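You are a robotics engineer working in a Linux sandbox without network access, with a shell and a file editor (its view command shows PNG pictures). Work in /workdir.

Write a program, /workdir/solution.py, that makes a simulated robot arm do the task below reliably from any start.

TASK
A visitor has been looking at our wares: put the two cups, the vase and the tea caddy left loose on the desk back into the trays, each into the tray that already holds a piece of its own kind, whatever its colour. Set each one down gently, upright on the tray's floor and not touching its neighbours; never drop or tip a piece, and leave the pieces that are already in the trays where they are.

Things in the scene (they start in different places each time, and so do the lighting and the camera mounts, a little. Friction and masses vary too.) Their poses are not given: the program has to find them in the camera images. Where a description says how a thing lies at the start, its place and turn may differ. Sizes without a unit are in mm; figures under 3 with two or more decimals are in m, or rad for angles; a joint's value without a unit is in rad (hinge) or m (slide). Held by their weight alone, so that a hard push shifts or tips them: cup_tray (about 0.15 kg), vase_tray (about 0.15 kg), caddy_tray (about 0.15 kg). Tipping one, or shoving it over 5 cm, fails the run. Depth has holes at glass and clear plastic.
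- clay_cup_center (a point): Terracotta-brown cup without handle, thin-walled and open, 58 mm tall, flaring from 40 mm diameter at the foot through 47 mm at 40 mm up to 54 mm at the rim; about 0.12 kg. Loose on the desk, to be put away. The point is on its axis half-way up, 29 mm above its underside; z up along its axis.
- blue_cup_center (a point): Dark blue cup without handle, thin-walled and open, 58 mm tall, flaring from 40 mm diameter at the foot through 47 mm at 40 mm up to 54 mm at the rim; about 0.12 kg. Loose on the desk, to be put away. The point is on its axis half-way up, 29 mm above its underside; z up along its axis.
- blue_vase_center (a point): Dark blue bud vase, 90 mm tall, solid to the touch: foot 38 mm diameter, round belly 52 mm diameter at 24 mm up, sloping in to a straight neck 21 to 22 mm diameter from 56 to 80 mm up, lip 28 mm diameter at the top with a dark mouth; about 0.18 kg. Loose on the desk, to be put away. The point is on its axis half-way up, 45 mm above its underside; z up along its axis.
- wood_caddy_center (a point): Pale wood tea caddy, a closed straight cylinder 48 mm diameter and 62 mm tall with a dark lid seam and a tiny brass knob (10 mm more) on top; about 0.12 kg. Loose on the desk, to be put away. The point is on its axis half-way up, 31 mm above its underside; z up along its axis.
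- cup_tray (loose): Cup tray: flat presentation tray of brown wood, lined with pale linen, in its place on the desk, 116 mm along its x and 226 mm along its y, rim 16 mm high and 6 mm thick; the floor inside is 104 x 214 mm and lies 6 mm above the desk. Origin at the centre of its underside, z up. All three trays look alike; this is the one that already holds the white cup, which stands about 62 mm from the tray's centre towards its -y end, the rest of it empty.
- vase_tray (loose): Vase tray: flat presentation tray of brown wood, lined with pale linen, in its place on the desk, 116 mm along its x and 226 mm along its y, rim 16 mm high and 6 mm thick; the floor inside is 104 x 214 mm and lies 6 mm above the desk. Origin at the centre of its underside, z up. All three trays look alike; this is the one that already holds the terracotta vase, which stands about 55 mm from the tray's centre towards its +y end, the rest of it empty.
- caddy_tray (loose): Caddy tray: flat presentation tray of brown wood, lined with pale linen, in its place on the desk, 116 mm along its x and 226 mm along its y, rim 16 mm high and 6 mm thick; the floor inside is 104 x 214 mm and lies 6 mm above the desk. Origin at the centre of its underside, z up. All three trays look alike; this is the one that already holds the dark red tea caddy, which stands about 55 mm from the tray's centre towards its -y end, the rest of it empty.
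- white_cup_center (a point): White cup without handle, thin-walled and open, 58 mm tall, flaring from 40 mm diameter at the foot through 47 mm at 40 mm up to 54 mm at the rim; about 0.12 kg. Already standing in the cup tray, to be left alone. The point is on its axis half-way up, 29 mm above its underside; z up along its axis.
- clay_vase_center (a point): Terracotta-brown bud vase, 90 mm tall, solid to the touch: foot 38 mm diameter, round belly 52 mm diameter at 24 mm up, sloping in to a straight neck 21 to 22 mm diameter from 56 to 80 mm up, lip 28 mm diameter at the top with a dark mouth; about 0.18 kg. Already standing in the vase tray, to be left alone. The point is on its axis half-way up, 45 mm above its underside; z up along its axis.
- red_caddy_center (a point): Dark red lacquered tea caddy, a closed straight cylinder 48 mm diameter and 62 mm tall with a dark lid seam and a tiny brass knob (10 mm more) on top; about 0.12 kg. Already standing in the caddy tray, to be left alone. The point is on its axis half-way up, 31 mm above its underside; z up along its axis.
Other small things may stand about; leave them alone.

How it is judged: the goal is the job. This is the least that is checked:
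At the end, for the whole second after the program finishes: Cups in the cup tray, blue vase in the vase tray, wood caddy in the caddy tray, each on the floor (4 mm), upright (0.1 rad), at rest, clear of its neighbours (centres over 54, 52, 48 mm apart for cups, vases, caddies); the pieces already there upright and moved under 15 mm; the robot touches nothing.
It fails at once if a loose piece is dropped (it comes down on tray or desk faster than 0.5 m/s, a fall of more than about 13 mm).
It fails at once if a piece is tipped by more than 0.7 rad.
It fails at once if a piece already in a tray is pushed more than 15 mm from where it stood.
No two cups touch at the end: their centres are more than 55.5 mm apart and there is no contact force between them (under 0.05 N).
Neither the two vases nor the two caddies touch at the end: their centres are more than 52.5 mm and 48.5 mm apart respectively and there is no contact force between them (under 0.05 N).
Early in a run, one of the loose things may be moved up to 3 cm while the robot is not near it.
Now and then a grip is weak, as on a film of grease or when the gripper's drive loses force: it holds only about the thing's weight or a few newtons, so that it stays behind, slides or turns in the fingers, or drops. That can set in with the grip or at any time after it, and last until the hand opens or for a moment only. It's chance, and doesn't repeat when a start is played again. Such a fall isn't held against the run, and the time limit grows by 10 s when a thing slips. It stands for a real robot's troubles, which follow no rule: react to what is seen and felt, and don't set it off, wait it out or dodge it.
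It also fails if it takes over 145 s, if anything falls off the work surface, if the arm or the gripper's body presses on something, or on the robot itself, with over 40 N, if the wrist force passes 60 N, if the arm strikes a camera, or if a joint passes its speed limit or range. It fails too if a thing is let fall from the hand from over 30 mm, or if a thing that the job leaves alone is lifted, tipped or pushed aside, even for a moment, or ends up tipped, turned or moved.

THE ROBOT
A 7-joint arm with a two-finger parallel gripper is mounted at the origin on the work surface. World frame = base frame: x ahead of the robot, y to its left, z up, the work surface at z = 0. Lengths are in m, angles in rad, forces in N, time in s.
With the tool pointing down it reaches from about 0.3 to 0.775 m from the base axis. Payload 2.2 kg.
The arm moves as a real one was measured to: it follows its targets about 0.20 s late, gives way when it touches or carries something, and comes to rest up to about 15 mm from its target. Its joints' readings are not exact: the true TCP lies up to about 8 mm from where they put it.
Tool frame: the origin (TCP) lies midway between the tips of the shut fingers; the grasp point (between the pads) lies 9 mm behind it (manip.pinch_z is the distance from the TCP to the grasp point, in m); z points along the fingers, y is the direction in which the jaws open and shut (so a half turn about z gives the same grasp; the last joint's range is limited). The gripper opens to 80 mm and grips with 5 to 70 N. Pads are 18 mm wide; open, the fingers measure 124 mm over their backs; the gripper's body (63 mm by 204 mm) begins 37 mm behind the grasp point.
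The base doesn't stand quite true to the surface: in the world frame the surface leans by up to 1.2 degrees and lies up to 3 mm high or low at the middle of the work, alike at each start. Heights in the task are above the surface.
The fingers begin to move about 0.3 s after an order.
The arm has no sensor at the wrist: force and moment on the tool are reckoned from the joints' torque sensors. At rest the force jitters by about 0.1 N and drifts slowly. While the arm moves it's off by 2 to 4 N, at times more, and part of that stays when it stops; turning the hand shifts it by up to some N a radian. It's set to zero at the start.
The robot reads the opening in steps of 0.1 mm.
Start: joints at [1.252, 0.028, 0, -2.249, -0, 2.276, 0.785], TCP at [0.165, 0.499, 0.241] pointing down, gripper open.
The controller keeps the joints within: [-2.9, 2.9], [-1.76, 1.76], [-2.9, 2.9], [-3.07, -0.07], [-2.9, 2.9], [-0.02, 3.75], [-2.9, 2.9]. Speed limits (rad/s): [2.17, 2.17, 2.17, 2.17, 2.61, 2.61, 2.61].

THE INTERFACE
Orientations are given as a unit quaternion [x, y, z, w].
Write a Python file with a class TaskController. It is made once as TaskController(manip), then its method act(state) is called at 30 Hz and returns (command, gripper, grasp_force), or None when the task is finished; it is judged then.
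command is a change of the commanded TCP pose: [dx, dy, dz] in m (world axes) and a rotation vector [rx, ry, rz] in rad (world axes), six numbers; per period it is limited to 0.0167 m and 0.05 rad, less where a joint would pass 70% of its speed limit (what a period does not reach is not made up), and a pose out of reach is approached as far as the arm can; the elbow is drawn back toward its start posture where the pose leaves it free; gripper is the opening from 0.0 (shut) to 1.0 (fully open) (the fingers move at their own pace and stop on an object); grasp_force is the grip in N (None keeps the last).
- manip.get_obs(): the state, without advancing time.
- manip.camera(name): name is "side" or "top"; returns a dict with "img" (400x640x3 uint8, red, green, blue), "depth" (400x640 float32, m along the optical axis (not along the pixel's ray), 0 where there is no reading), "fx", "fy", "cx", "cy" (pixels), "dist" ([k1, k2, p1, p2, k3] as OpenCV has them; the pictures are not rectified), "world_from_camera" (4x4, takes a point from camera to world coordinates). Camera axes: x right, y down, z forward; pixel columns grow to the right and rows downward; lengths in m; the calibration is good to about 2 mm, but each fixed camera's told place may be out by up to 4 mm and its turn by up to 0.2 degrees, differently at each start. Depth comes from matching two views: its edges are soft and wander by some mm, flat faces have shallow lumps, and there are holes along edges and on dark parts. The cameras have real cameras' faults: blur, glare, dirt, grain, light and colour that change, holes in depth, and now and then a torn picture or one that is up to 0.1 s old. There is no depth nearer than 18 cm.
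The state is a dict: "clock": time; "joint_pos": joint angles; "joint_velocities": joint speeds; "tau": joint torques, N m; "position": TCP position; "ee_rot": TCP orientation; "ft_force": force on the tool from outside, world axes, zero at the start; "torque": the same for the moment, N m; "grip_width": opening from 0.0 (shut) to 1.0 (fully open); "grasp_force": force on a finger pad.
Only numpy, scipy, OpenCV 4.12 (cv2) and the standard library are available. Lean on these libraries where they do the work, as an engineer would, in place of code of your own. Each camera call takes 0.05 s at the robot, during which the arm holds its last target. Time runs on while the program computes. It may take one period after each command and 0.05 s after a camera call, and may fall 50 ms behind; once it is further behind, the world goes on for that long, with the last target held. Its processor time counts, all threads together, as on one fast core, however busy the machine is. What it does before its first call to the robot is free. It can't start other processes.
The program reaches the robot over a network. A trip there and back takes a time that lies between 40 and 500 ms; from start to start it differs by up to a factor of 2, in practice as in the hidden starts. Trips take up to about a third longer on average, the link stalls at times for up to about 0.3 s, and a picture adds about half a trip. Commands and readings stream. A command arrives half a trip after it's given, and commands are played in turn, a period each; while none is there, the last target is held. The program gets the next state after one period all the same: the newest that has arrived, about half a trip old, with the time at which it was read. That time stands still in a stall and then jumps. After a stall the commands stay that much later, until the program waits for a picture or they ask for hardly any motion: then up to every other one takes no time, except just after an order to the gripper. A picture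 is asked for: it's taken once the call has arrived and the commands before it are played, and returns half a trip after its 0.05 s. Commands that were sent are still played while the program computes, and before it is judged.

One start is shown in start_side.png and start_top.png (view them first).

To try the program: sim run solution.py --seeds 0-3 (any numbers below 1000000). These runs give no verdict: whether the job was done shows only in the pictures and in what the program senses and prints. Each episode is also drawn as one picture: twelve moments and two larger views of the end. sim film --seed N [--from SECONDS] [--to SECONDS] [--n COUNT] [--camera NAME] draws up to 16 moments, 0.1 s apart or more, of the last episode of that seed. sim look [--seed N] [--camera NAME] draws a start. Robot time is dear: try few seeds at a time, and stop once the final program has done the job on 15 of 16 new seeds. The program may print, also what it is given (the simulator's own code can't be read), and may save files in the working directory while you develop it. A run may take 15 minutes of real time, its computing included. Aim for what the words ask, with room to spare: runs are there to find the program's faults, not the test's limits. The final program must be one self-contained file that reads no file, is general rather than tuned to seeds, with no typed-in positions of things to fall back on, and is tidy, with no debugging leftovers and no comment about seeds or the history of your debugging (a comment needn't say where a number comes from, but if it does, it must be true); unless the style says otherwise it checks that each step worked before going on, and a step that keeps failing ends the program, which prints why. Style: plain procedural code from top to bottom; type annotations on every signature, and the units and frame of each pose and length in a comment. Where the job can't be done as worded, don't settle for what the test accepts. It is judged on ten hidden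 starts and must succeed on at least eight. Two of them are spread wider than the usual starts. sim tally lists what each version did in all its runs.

View /workdir/start_side.png

View /workdir/start_top.png

```bash
cd /workdir; ls -la; sim --help; sim run --help; sim look --help; sim film --help; nproc; python3 -c "import cv2,scipy,numpy,sys;print(cv2.__version__,scipy.__version__,numpy.__version__,sys.version)"; python3 -c "import matplotlib"
```

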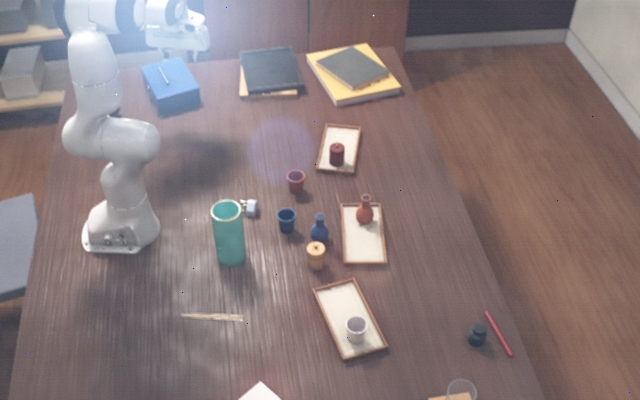

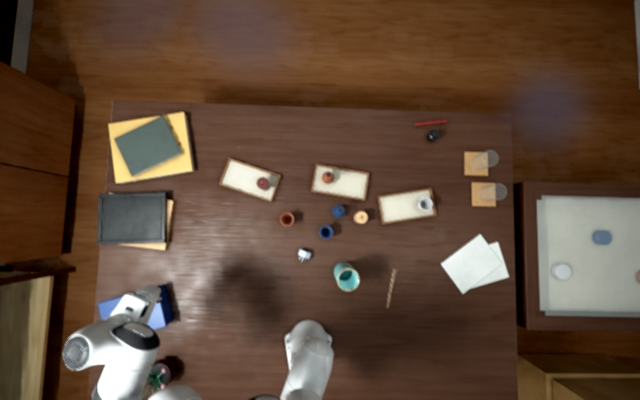

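```text
total 628
drwxr-xr-x  3 agent agent   4096 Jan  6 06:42 .
drwxr-xr-x 23 root  root    4096 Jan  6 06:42 ..
drwxr-xr-x  2 agent agent   4096 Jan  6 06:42 pics
-rw-r--r--  1 agent agent 335049 Jan  1  1970 start_side.png
-rw-r--r--  1 agent agent 291864 Jan  1  1970 start_top.png
usage: sim [-h] {run,look,film,tally} ...

positional arguments:
  {run,look,film,tally}

options:
  -h, --help            show this help message and exit
usage: sim run [-h] [--seeds SEEDS] [--film] program

positional arguments:
  program

options:
  -h, --help     show this help message and exit
  --seeds SEEDS
  --film
usage: sim look [-h] [--seed SEED] [--camera CAMERA]

options:
  -h, --help       show this help message and exit
  --seed SEED
  --camera CAMERA
usage: sim film [-h] [--seed SEED] [--from START] [--to STOP] [--n N]
                [--camera CAMERA]

options:
  -h, --help       show this help message and exit
  --seed SEED
  --from START
  --to STOP
  --n N
  --camera CAMERA
4
4.12.0 1.16.1 2.3.5 3.13.15 (main, Aug  5 2026, 12:25:43) [GCC 15.3.0]
Traceback (most recent call last):
  File "<string>", line 1, in <module>
    import matplotlib
ModuleNotFoundError: No module named 'matplotlib'
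```

```bash
cd /workdir; for s in 1 2 3 4 5 6; do sim look --seed $s; done; ls pics; sim tally
```

```bash
cd /workdir; mkdir -p data; cat > cap.py <<'E'
import numpy as np, pickle, time, os
class TaskController:
    def __init__(s, manip):
        s.m=manip; s.n=0
        print([a for a in dir(manip) if not a.startswith('_')], manip.pinch_z)
    def act(s, st):
        out=[]
        print(st)
        for i in range(4):
            for c in ('side','top'):
                d=s.m.camera(c); d['name']=c; d['t']=s.m.get_obs()['clock']; out.append(d)
        print([round(d['t'],2) for d in out])
        k=len(os.listdir('/workdir/data'))
        pickle.dump(out,open('/workdir/data/cap_%d_%d.pkl'%(time.time(),os.getpid()),'wb'))
        return None
E
sim run cap.py --seeds 0; ls -la data pics
```

```text
picture: /workdir/pics/look_1.png
picture: /workdir/pics/look_2.png
picture: /workdir/pics/look_3.png
picture: /workdir/pics/look_4.png
picture: /workdir/pics/look_5.png
picture: /workdir/pics/look_6.png
look_1.png
look_2.png
look_3.png
look_4.png
look_5.png
look_6.png
no runs yet
```

```text
seed 0: ran (3.06 s)
  peaks (forces smoothed over 0.04 s; joint_speed as a share of its limit): {'wrist_N': 0.03, 'joint_speed': 0.0}
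  printed:
    ['MotionError', 'camera', 'get_obs', 'pinch_z'] 0.0088
    {'clock': 0.0, 'joint_pos': array([ 1.25189825e+00,  2.83813737e-02,  1.03165116e-04, -2.24896833e+00,
           -1.53749912e-07,  2.27619162e+00,  7.85403120e-01]), 'joint_velocities': array([-0.00211058, -0.00088231, -0.00205089, -0.00027729,  0.00095526,
            0.00279584,  0.00028267]), 'tau': array([-1.89203688e-01, -2.91061904e+01, -1.52270137e-01,  2.10337094e+01,
            4.81630991e-01,  2.29918937e+00,  2.29920385e-02]), 'position': array([0.16448777, 0.49836921, 0.24068067]), 'ee_rot': array([ 8.10378841e-01,  5.85905965e-01, -4.70064666e-04,  3.38128172e-04]), 'ft_force': array([0., 0., 0.]), 'torque': array([-0.00170309, -0.00110162, -0.00256172]), 'grasp_force': 0.0, 'grip_width': 1.000136645962733}
    [0.17, 0.38, 0.61, 0.82, 1.04, 1.27, 1.48, 1.7]
1 run
data:
total 14012
drwxr-xr-x 2 agent agent     4096 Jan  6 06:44 .
drwxr-xr-x 4 agent agent     4096 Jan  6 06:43 ..
-rw-r--r-- 1 agent agent 14339413 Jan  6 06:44 cap_1799217848_1243.pkl

pics:
total 1992
drwxr-xr-x 2 agent agent   4096 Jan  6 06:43 .
drwxr-xr-x 4 agent agent   4096 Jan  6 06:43 ..
-rw-r--r-- 1 agent agent 294493 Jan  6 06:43 look_1.png
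-rw-r--r-- 1 agent agent 300430 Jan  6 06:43 look_2.png
-rw-r--r-- 1 agent agent 311231 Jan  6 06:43 look_3.png
-rw-r--r-- 1 agent agent 473241 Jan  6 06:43 look_4.png
-rw-r--r-- 1 agent agent 370376 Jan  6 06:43 look_5.png
-rw-r--r-- 1 agent agent 272593 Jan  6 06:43 look_6.png
```

```bash
cd /workdir; python3 -c "
import cv2,numpy as np
im=[cv2.imread(f'pics/look_{i}.png') for i in range(1,7)]
print([i.shape for i in im])
cv2.imwrite('pics/m.png',np.vstack([np.hstack(im[i:i+2]) for i in (0,2,4)]))
"
cat > cap.py <<'E'
import numpy as np, pickle, time, os
class TaskController:
    def __init__(s, manip):
        s.m=manip; s.n=0
    def act(s, st):
        out=[]
        for i in range(4):
            for c in ('side','top'):
                d=s.m.camera(c); d['name']=c; d['t']=s.m.get_obs()['clock']; out.append(d)
        print([round(d['t'],2) for d in out], time.time(), os.getpid())
        pickle.dump(out,open('/workdir/data/cap_%d_%d.pkl'%(time.time(),os.getpid()),'wb'))
        return None
E
sim run cap.py --seeds 1-11; ls data
```

View /workdir/pics/m.png

```text
[(400, 640, 3), (400, 640, 3), (400, 640, 3), (400, 640, 3), (400, 640, 3), (400, 640, 3)]
seed 1: ran (2.64 s)
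  peaks (forces smoothed over 0.04 s; joint_speed as a share of its limit): {'wrist_N': 0.03, 'joint_speed': 0.0}
  printed:
    [0.12, 0.3, 0.47, 0.63, 0.8, 0.97, 1.13, 1.31] 1799217877.082653 1681
seed 2: ran (2.78 s)
  peaks (forces smoothed over 0.04 s; joint_speed as a share of its limit): {'wrist_N': 0.03, 'joint_speed': 0.0}
  printed:
    [0.14, 0.33, 0.52, 0.7, 0.88, 1.07, 1.26, 1.44] 1799217877.4567885 1683
seed 3: ran (3.0 s)
  peaks (forces smoothed over 0.04 s; joint_speed as a share of its limit): {'wrist_N': 0.03, 'joint_speed': 0.0}
  printed:
    [0.16, 0.38, 0.58, 0.79, 1.01, 1.23, 1.43, 1.64] 1799217877.670656 1685
seed 4: ran (2.68 s)
  peaks (forces smoothed over 0.04 s; joint_speed as a share of its limit): {'wrist_N': 0.03, 'joint_speed': 0.0}
  printed:
    [0.13, 0.31, 0.48, 0.65, 0.82, 1.0, 1.17, 1.34] 1799217875.7834847 1684
seed 5: ran (2.81 s)
  peaks (forces smoothed over 0.04 s; joint_speed as a share of its limit): {'wrist_N': 0.03, 'joint_speed': 0.0}
  printed:
    [0.15, 0.34, 0.53, 0.71, 0.9, 1.09, 1.27, 1.46] 1799217892.4181468 3534
seed 6: ran (2.71 s)
  peaks (forces smoothed over 0.04 s; joint_speed as a share of its limit): {'wrist_N': 0.03, 'joint_speed': 0.0}
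  printed:
    [0.13, 0.31, 0.48, 0.66, 0.83, 1.02, 1.19, 1.37] 1799217891.4418604 3537
seed 7: ran (3.08 s)
  peaks (forces smoothed over 0.04 s; joint_speed as a share of its limit): {'wrist_N': 0.03, 'joint_speed': 0.0}
  printed:
    [0.17, 0.38, 0.61, 0.82, 1.05, 1.27, 1.49, 1.72] 1799217897.1586268 3540
seed 8: ran (2.96 s)
  peaks (forces smoothed over 0.04 s; joint_speed as a share of its limit): {'wrist_N': 0.03, 'joint_speed': 0.0}
  printed:
    [0.16, 0.37, 0.57, 0.78, 0.99, 1.2, 1.41, 1.61] 1799217898.237868 3543
seed 9: ran (3.07 s)
  peaks (forces smoothed over 0.04 s; joint_speed as a share of its limit): {'wrist_N': 0.03, 'joint_speed': 0.0}
  printed:
    [0.17, 0.38, 0.6, 0.85, 1.07, 1.27, 1.5, 1.72] 1799217909.5996792 4978
seed 10: ran (3.07 s)
  peaks (forces smoothed over 0.04 s; joint_speed as a share of its limit): {'wrist_N': 0.03, 'joint_speed': 0.0}
  printed:
    [0.17, 0.39, 0.61, 0.82, 1.05, 1.27, 1.5, 1.72] 1799217911.2075438 5016
seed 11: ran (2.82 s)
  peaks (forces smoothed over 0.04 s; joint_speed as a share of its limit): {'wrist_N': 0.03, 'joint_speed': 0.0}
  printed:
    [0.15, 0.33, 0.53, 0.72, 0.91, 1.1, 1.28, 1.48] 1799217915.9120166 5240
11 run
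cap_1799217848_1243.pkl
cap_1799217875_1684.pkl
cap_1799217877_1681.pkl
cap_1799217877_1683.pkl
cap_1799217877_1685.pkl
cap_1799217891_3537.pkl
cap_1799217892_3534.pkl
cap_1799217897_3540.pkl
cap_1799217898_3543.pkl
cap_1799217909_4978.pkl
cap_1799217911_5016.pkl
cap_1799217915_5240.pkl
```

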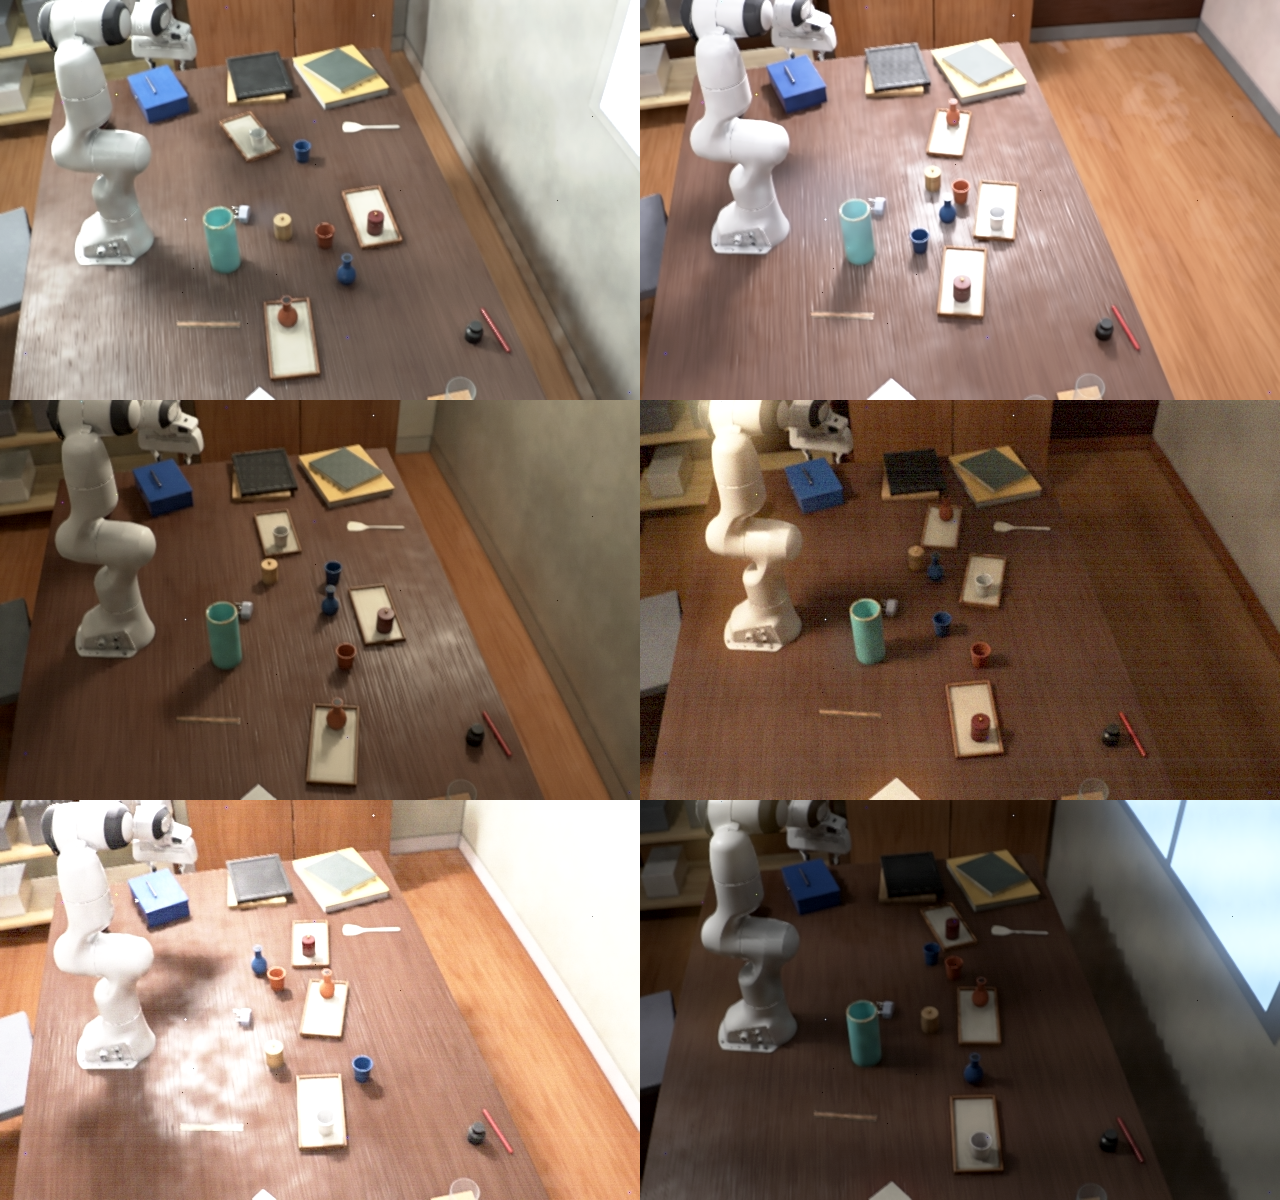

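```bash
cd /workdir; cd data; i=0; for p in 1243 1681 1683 1685 1684 3534 3537 3540 3543 4978 5016 5240; do mv cap_*_$p.pkl s$i.pkl; i=$((i+1)); done; cd ..
cat > dev.py <<'E'
import numpy as np, cv2, pickle
np.set_printoptions(precision=4,suppress=True,linewidth=160)
def load(i): return pickle.load(open(f'/workdir/data/s{i}.pkl','rb'))
def cloud(d,depth=None):
    K=np.array([[d['fx'],0,d['cx']],[0,d['fy'],d['cy']],[0,0,1]])
    u,v=np.meshgrid(np.arange(640.),np.arange(400.))
    r=cv2.undistortPoints(np.stack([u,v],-1).reshape(-1,1,2),K,np.array(d['dist'])).reshape(400,640,2)
    z=d['depth'] if depth is None else depth
    P=np.dstack([r*z[...,None],z]); T=np.array(d['world_from_camera'])
    W=P@T[:3,:3].T+T[:3,3]; W[z<=0]=np.nan
    return W
E
python3 -c "
from dev import *
for s in (0,1):
  D=load(s)
  for d in D[:2]:
    print({k:v for k,v in d.items() if k not in('img','depth')})
for s in (0,5,6):
  D=load(s); rows=[]
  for c,(a,b,e,f) in ((0,(200,440,100,390)),(1,(200,460,120,310))):
    d=D[c]; W=cloud(d)
    ds=np.array([x['depth'] for x in D[c::2]]); ds[ds==0]=np.nan
    W2=cloud(d,np.nan_to_num(np.nanmean(ds,0)))
    def col(W):
      h=cv2.applyColorMap(np.clip((np.nan_to_num(W[...,2])+.02)/.12*255,0,255).astype('u1'),cv2.COLORMAP_TURBO); h[np.isnan(W[...,2])]=0; return h
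    r=np.hstack([x[e:f,a:b] for x in (d['img'][...,::-1],col(W),col(W2))])
    rows.append(cv2.resize(r,(1800,int(r.shape[0]*1800/r.shape[1])),interpolation=cv2.INTER_NEAREST))
    print(s,c,np.nanmedian(np.nanstd(ds[:,e:f,a:b],0)))
  cv2.imwrite(f'pics/d{s}.png',np.vstack(rows))
" 2>&1 | grep -v Warn
```

View /workdir/pics/d0.png

View /workdir/pics/d5.png

View /workdir/pics/d6.png

```text
  var = nanvar(a, axis=axis, dtype=dtype, out=out, ddof=ddof,
{'fx': 676.6, 'fy': 676.6, 'cx': 313.0, 'cy': 206.1, 'dist': array([-0.1741,  0.    ,  0.    ,  0.    ,  0.    ]), 'world_from_camera': array([[ 0.9877, -0.1095,  0.112 ,  0.3198],
       [-0.1566, -0.6912,  0.7055, -1.3711],
       [ 0.0002, -0.7143, -0.6998,  1.3774],
       [ 0.    ,  0.    ,  0.    ,  1.    ]]), 'name': 'side', 't': 0.1667}
{'fx': 290.20000000000005, 'fy': 290.20000000000005, 'cx': 323.4, 'cy': 203.0, 'dist': array([0., 0., 0., 0., 0.]), 'world_from_camera': array([[-0.0059, -0.9972,  0.074 ,  0.4446],
       [-1.    ,  0.0054, -0.0072, -0.039 ],
       [ 0.0068, -0.074 , -0.9972,  1.1985],
       [ 0.    ,  0.    ,  0.    ,  1.    ]]), 'name': 'top', 't': 0.3833}
{'fx': 676.6, 'fy': 676.6, 'cx': 313.0, 'cy': 206.1, 'dist': array([-0.1741,  0.    ,  0.    ,  0.    ,  0.    ]), 'world_from_camera': array([[ 0.983 , -0.1466,  0.1105,  0.3191],
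       [-0.1817, -0.6907,  0.7   , -1.3562],
       [-0.0263, -0.7082, -0.7056,  1.3926],
       [ 0.    ,  0.    ,  0.    ,  1.    ]]), 'name': 'side', 't': 0.125}
{'fx': 290.20000000000005, 'fy': 290.20000000000005, 'cx': 323.4, 'cy': 203.0, 'dist': array([0., 0., 0., 0., 0.]), 'world_from_camera': array([[-0.0205, -0.9964,  0.0825,  0.4289],
       [-0.9998,  0.0201, -0.0063, -0.0294],
       [ 0.0046, -0.0826, -0.9966,  1.2219],
       [ 0.    ,  0.    ,  0.    ,  1.    ]]), 'name': 'top', 't': 0.3}
0 0 0.0045033866
0 1 0.0025658384
5 0 0.004544002
5 1 0.0026355952
6 0 0.0044965814
6 1 0.0026319497
```

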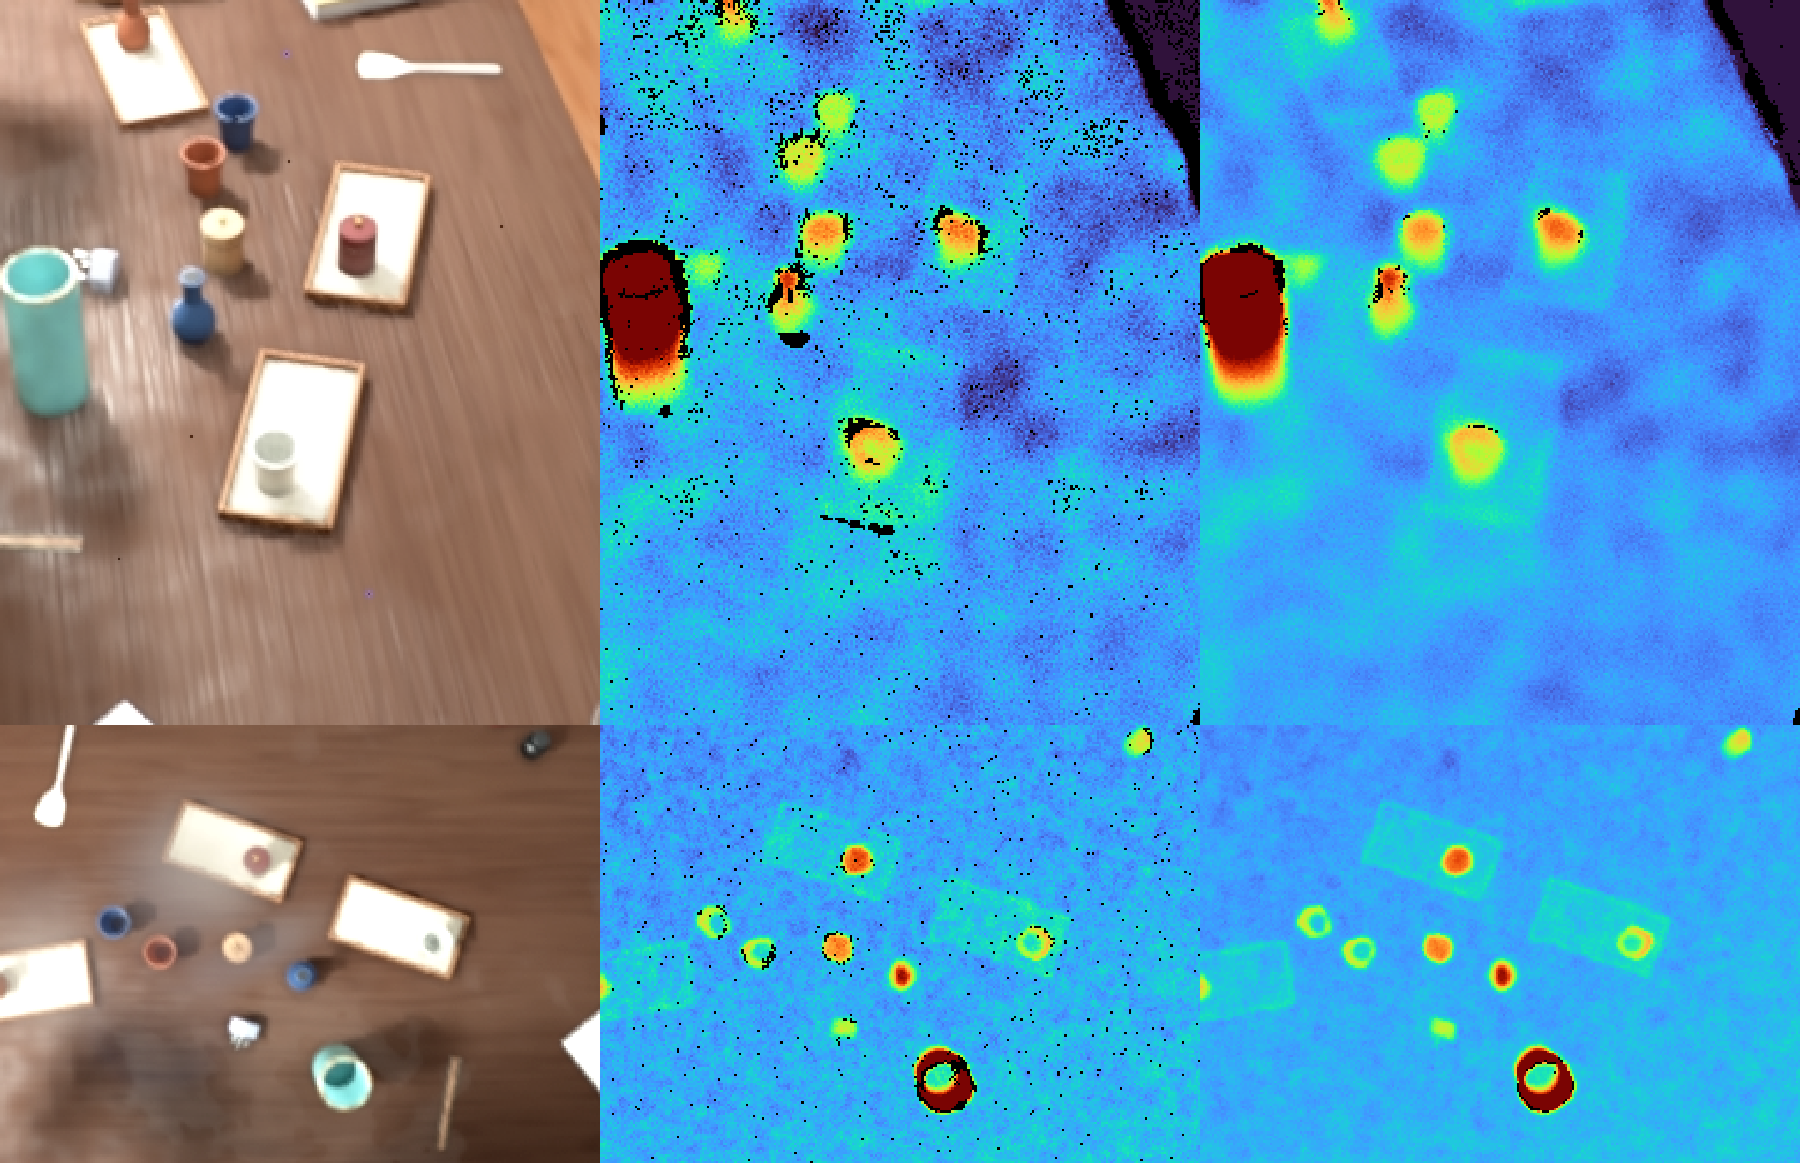

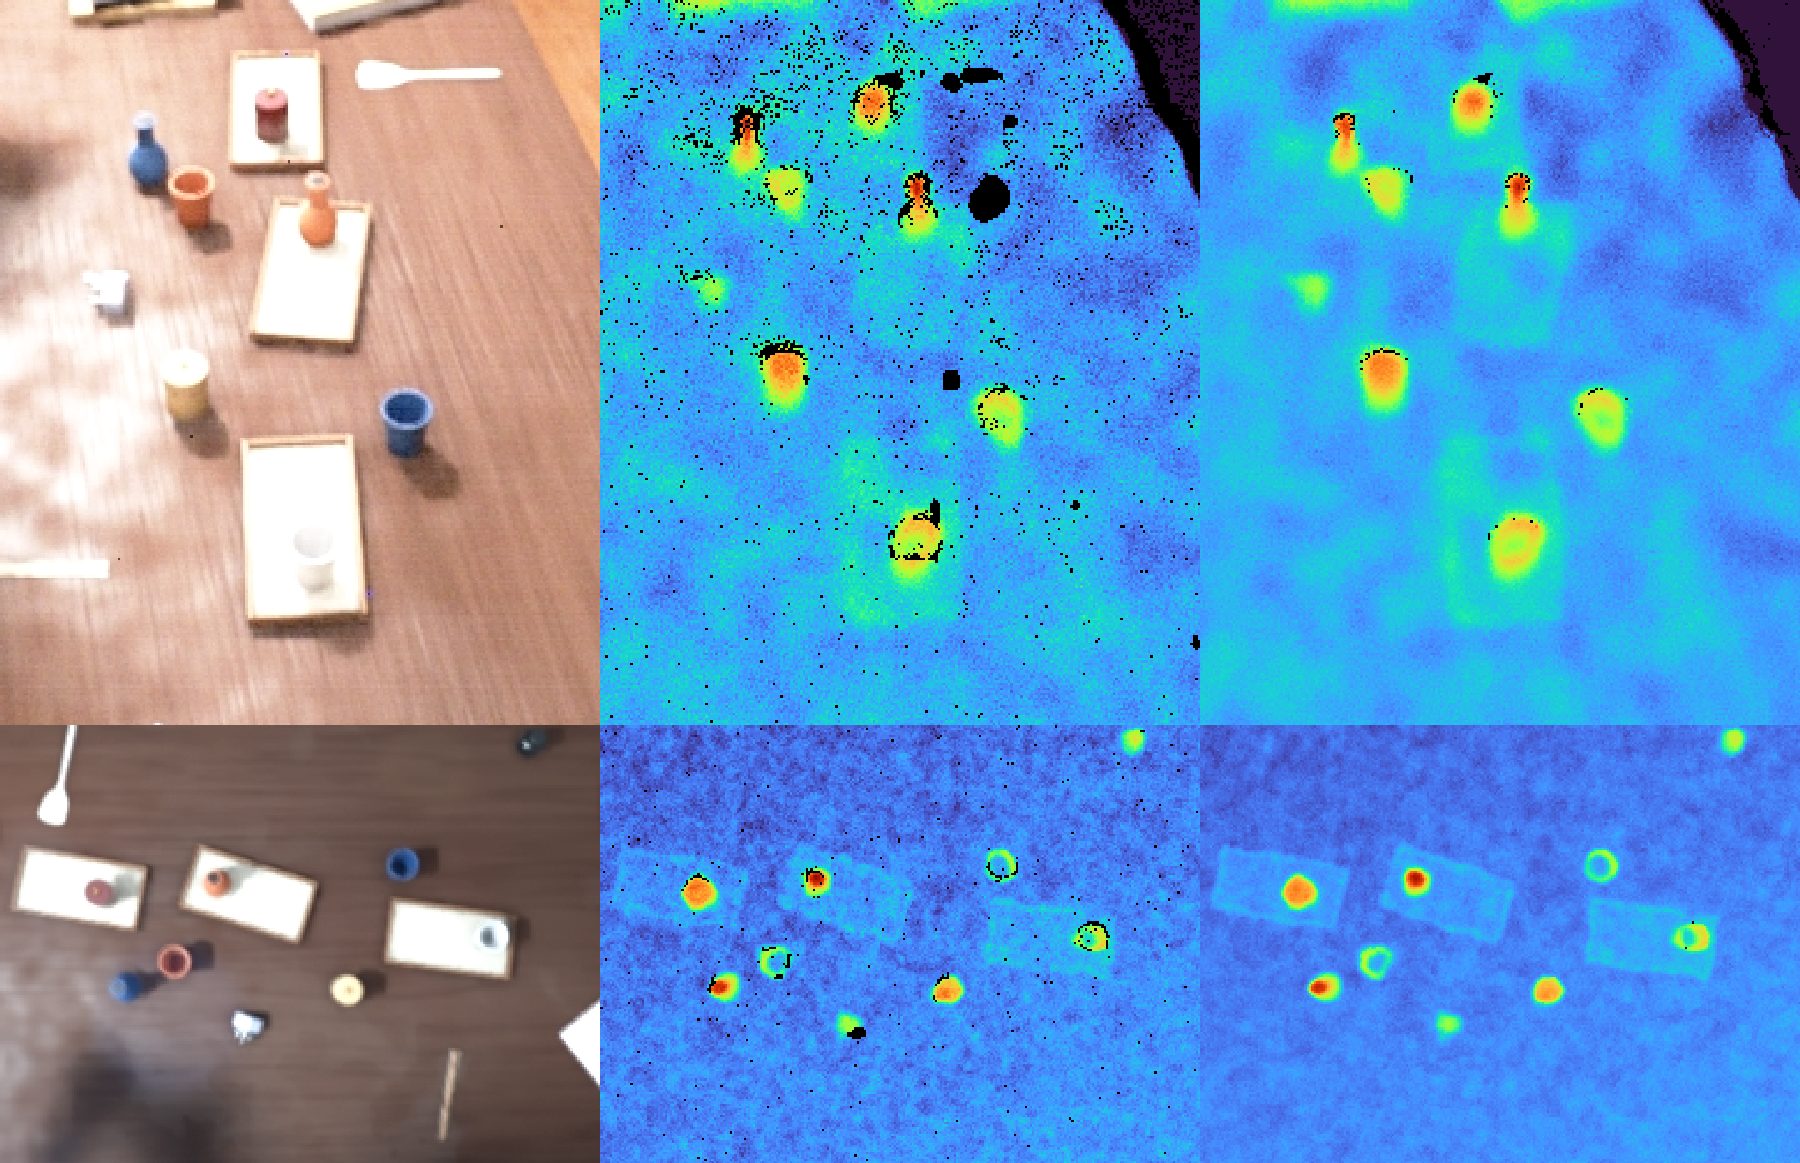

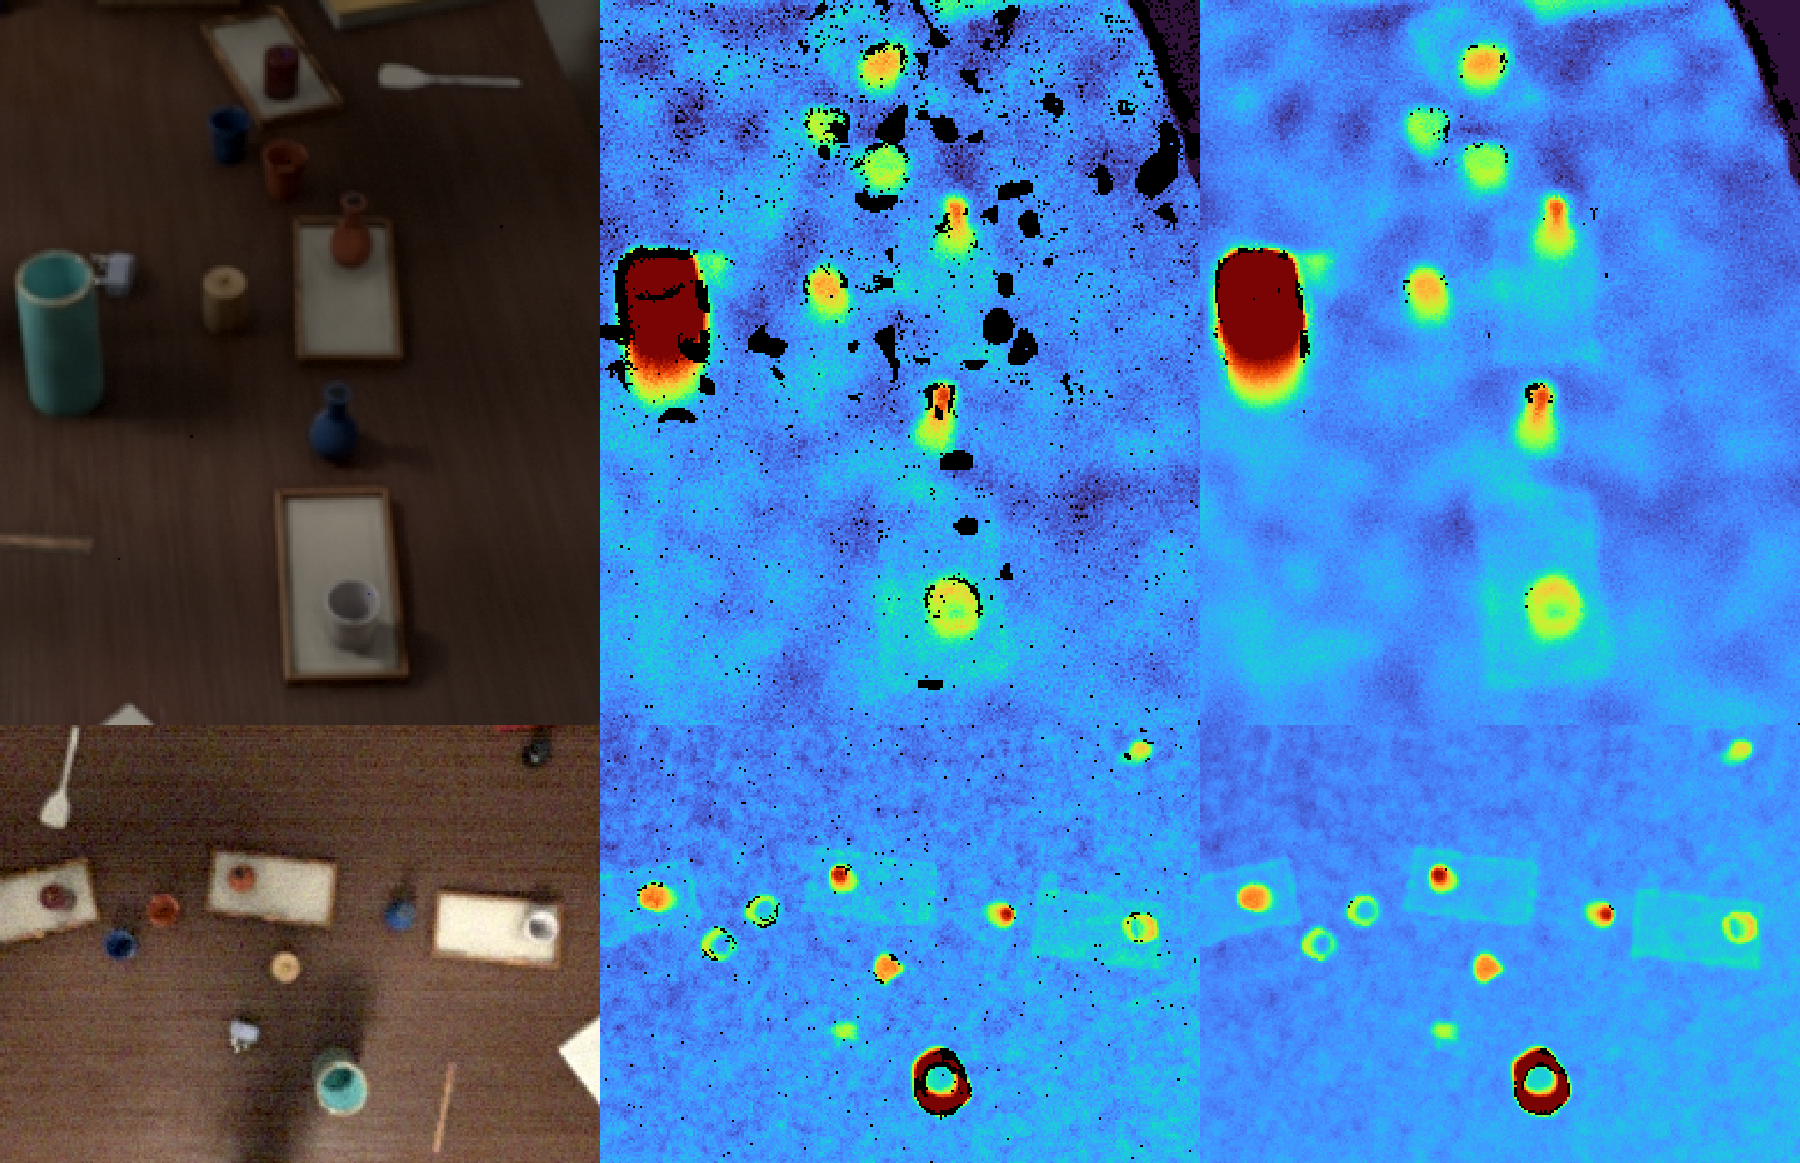

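```bash
cd /workdir; cat > v.py <<'E'
from dev import *
import warnings; warnings.simplefilter('ignore')
ims=[]
for s in range(12):
  D=load(s); 
  ds=np.array([x['depth'] for x in D[1::2]]); ds[ds==0]=np.nan
  W=cloud(D[1],np.nan_to_num(np.nanmedian(ds,0)))
  def plane(W):
    m=(W[...,0]>.2)&(W[...,0]<.85)&(abs(W[...,1])<.55)&(abs(W[...,2])<.03)
    P=W[m]; A=np.c_[P[:,0]-.5,P[:,1],np.ones(len(P))]; k=np.ones(len(P),bool)
    for t in (.01,.006,.005,.005): c=np.linalg.lstsq(A[k],P[k,2],rcond=None)[0]; k=abs(A@c-P[:,2])<t
    return c
  c=plane(W)
  ds=np.array([x['depth'] for x in D[0::2]]); ds[ds==0]=np.nan
  c2=plane(cloud(D[0],np.nan_to_num(np.nanmedian(ds,0))))
  H=W[...,2]-(c[0]*(W[...,0]-.5)+c[1]*W[...,1]+c[2])
  m=(W[...,0]>.22)&(W[...,0]<.45)&(abs(W[...,1]+.15)<.1)&(H>.12)
  print(s,c,c2, W[m].mean(0) if m.sum() else '', np.percentile(H[m],98) if m.sum() else '')
  h=cv2.applyColorMap(np.clip((np.nan_to_num(H)+.01)/.11*255,0,255).astype('u1'),cv2.COLORMAP_TURBO)
  im=np.mean([x['img'] for x in D[1::2]],0).astype('u1')[...,::-1]
  ims.append(cv2.resize(np.hstack([im[120:320,160:470],h[120:320,160:470]]),None,fx=1.5,fy=1.5))
cv2.imwrite('pics/m.png',np.vstack([np.hstack(ims[i:i+2]) for i in range(0,12,2)]))
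E
python3 v.py
```

View /workdir/pics/m.png

```text
0 [-0.0077 -0.003   0.007 ] [-0.0104 -0.001   0.005 ] [ 0.2663 -0.1366  0.1542] 0.16251352066908703
1 [-0.0101 -0.0016 -0.0011] [-0.0096 -0.0039 -0.002 ] [ 0.2593 -0.1311  0.1453] 0.16063591181679335
2 [-0.0052 -0.0043  0.0039] [-0.0051 -0.0022  0.0026] [ 0.267  -0.1352  0.1502] 0.1618129574513989
3 [-0.0077 -0.0071 -0.0009] [-0.0075 -0.0064 -0.004 ] [ 0.2646 -0.1385  0.1457] 0.16126090746241264
4 [-0.007  -0.0029 -0.0068] [-0.0128 -0.0034 -0.    ] [ 0.2631 -0.1347  0.1383] 0.16026187718361995
5 [-0.0087 -0.0036 -0.0011] [-0.0073 -0.0023  0.0068]  
6 [-0.0076 -0.006   0.0026] [-0.006  -0.0048  0.0015] [ 0.2654 -0.1347  0.1503] 0.16295403775131237
7 [-0.0046 -0.0052 -0.0026] [-0.0121 -0.0034  0.0074] [ 0.2645 -0.1367  0.1434] 0.16164591351733204
8 [-0.0077 -0.0055  0.0073] [-0.0087 -0.0055  0.0015]  
9 [-0.0073 -0.0044  0.0001] [-0.0108  0.0012  0.0069] [ 0.2661 -0.1357  0.146 ] 0.1596061264889909
10 [-0.0079 -0.0014 -0.0104] [-0.0062 -0.0009  0.0068] [ 0.26   -0.1345  0.1379] 0.1618214354852369
11 [-0.0109 -0.0055  0.0037] [-0.0072 -0.0031 -0.0011]
```

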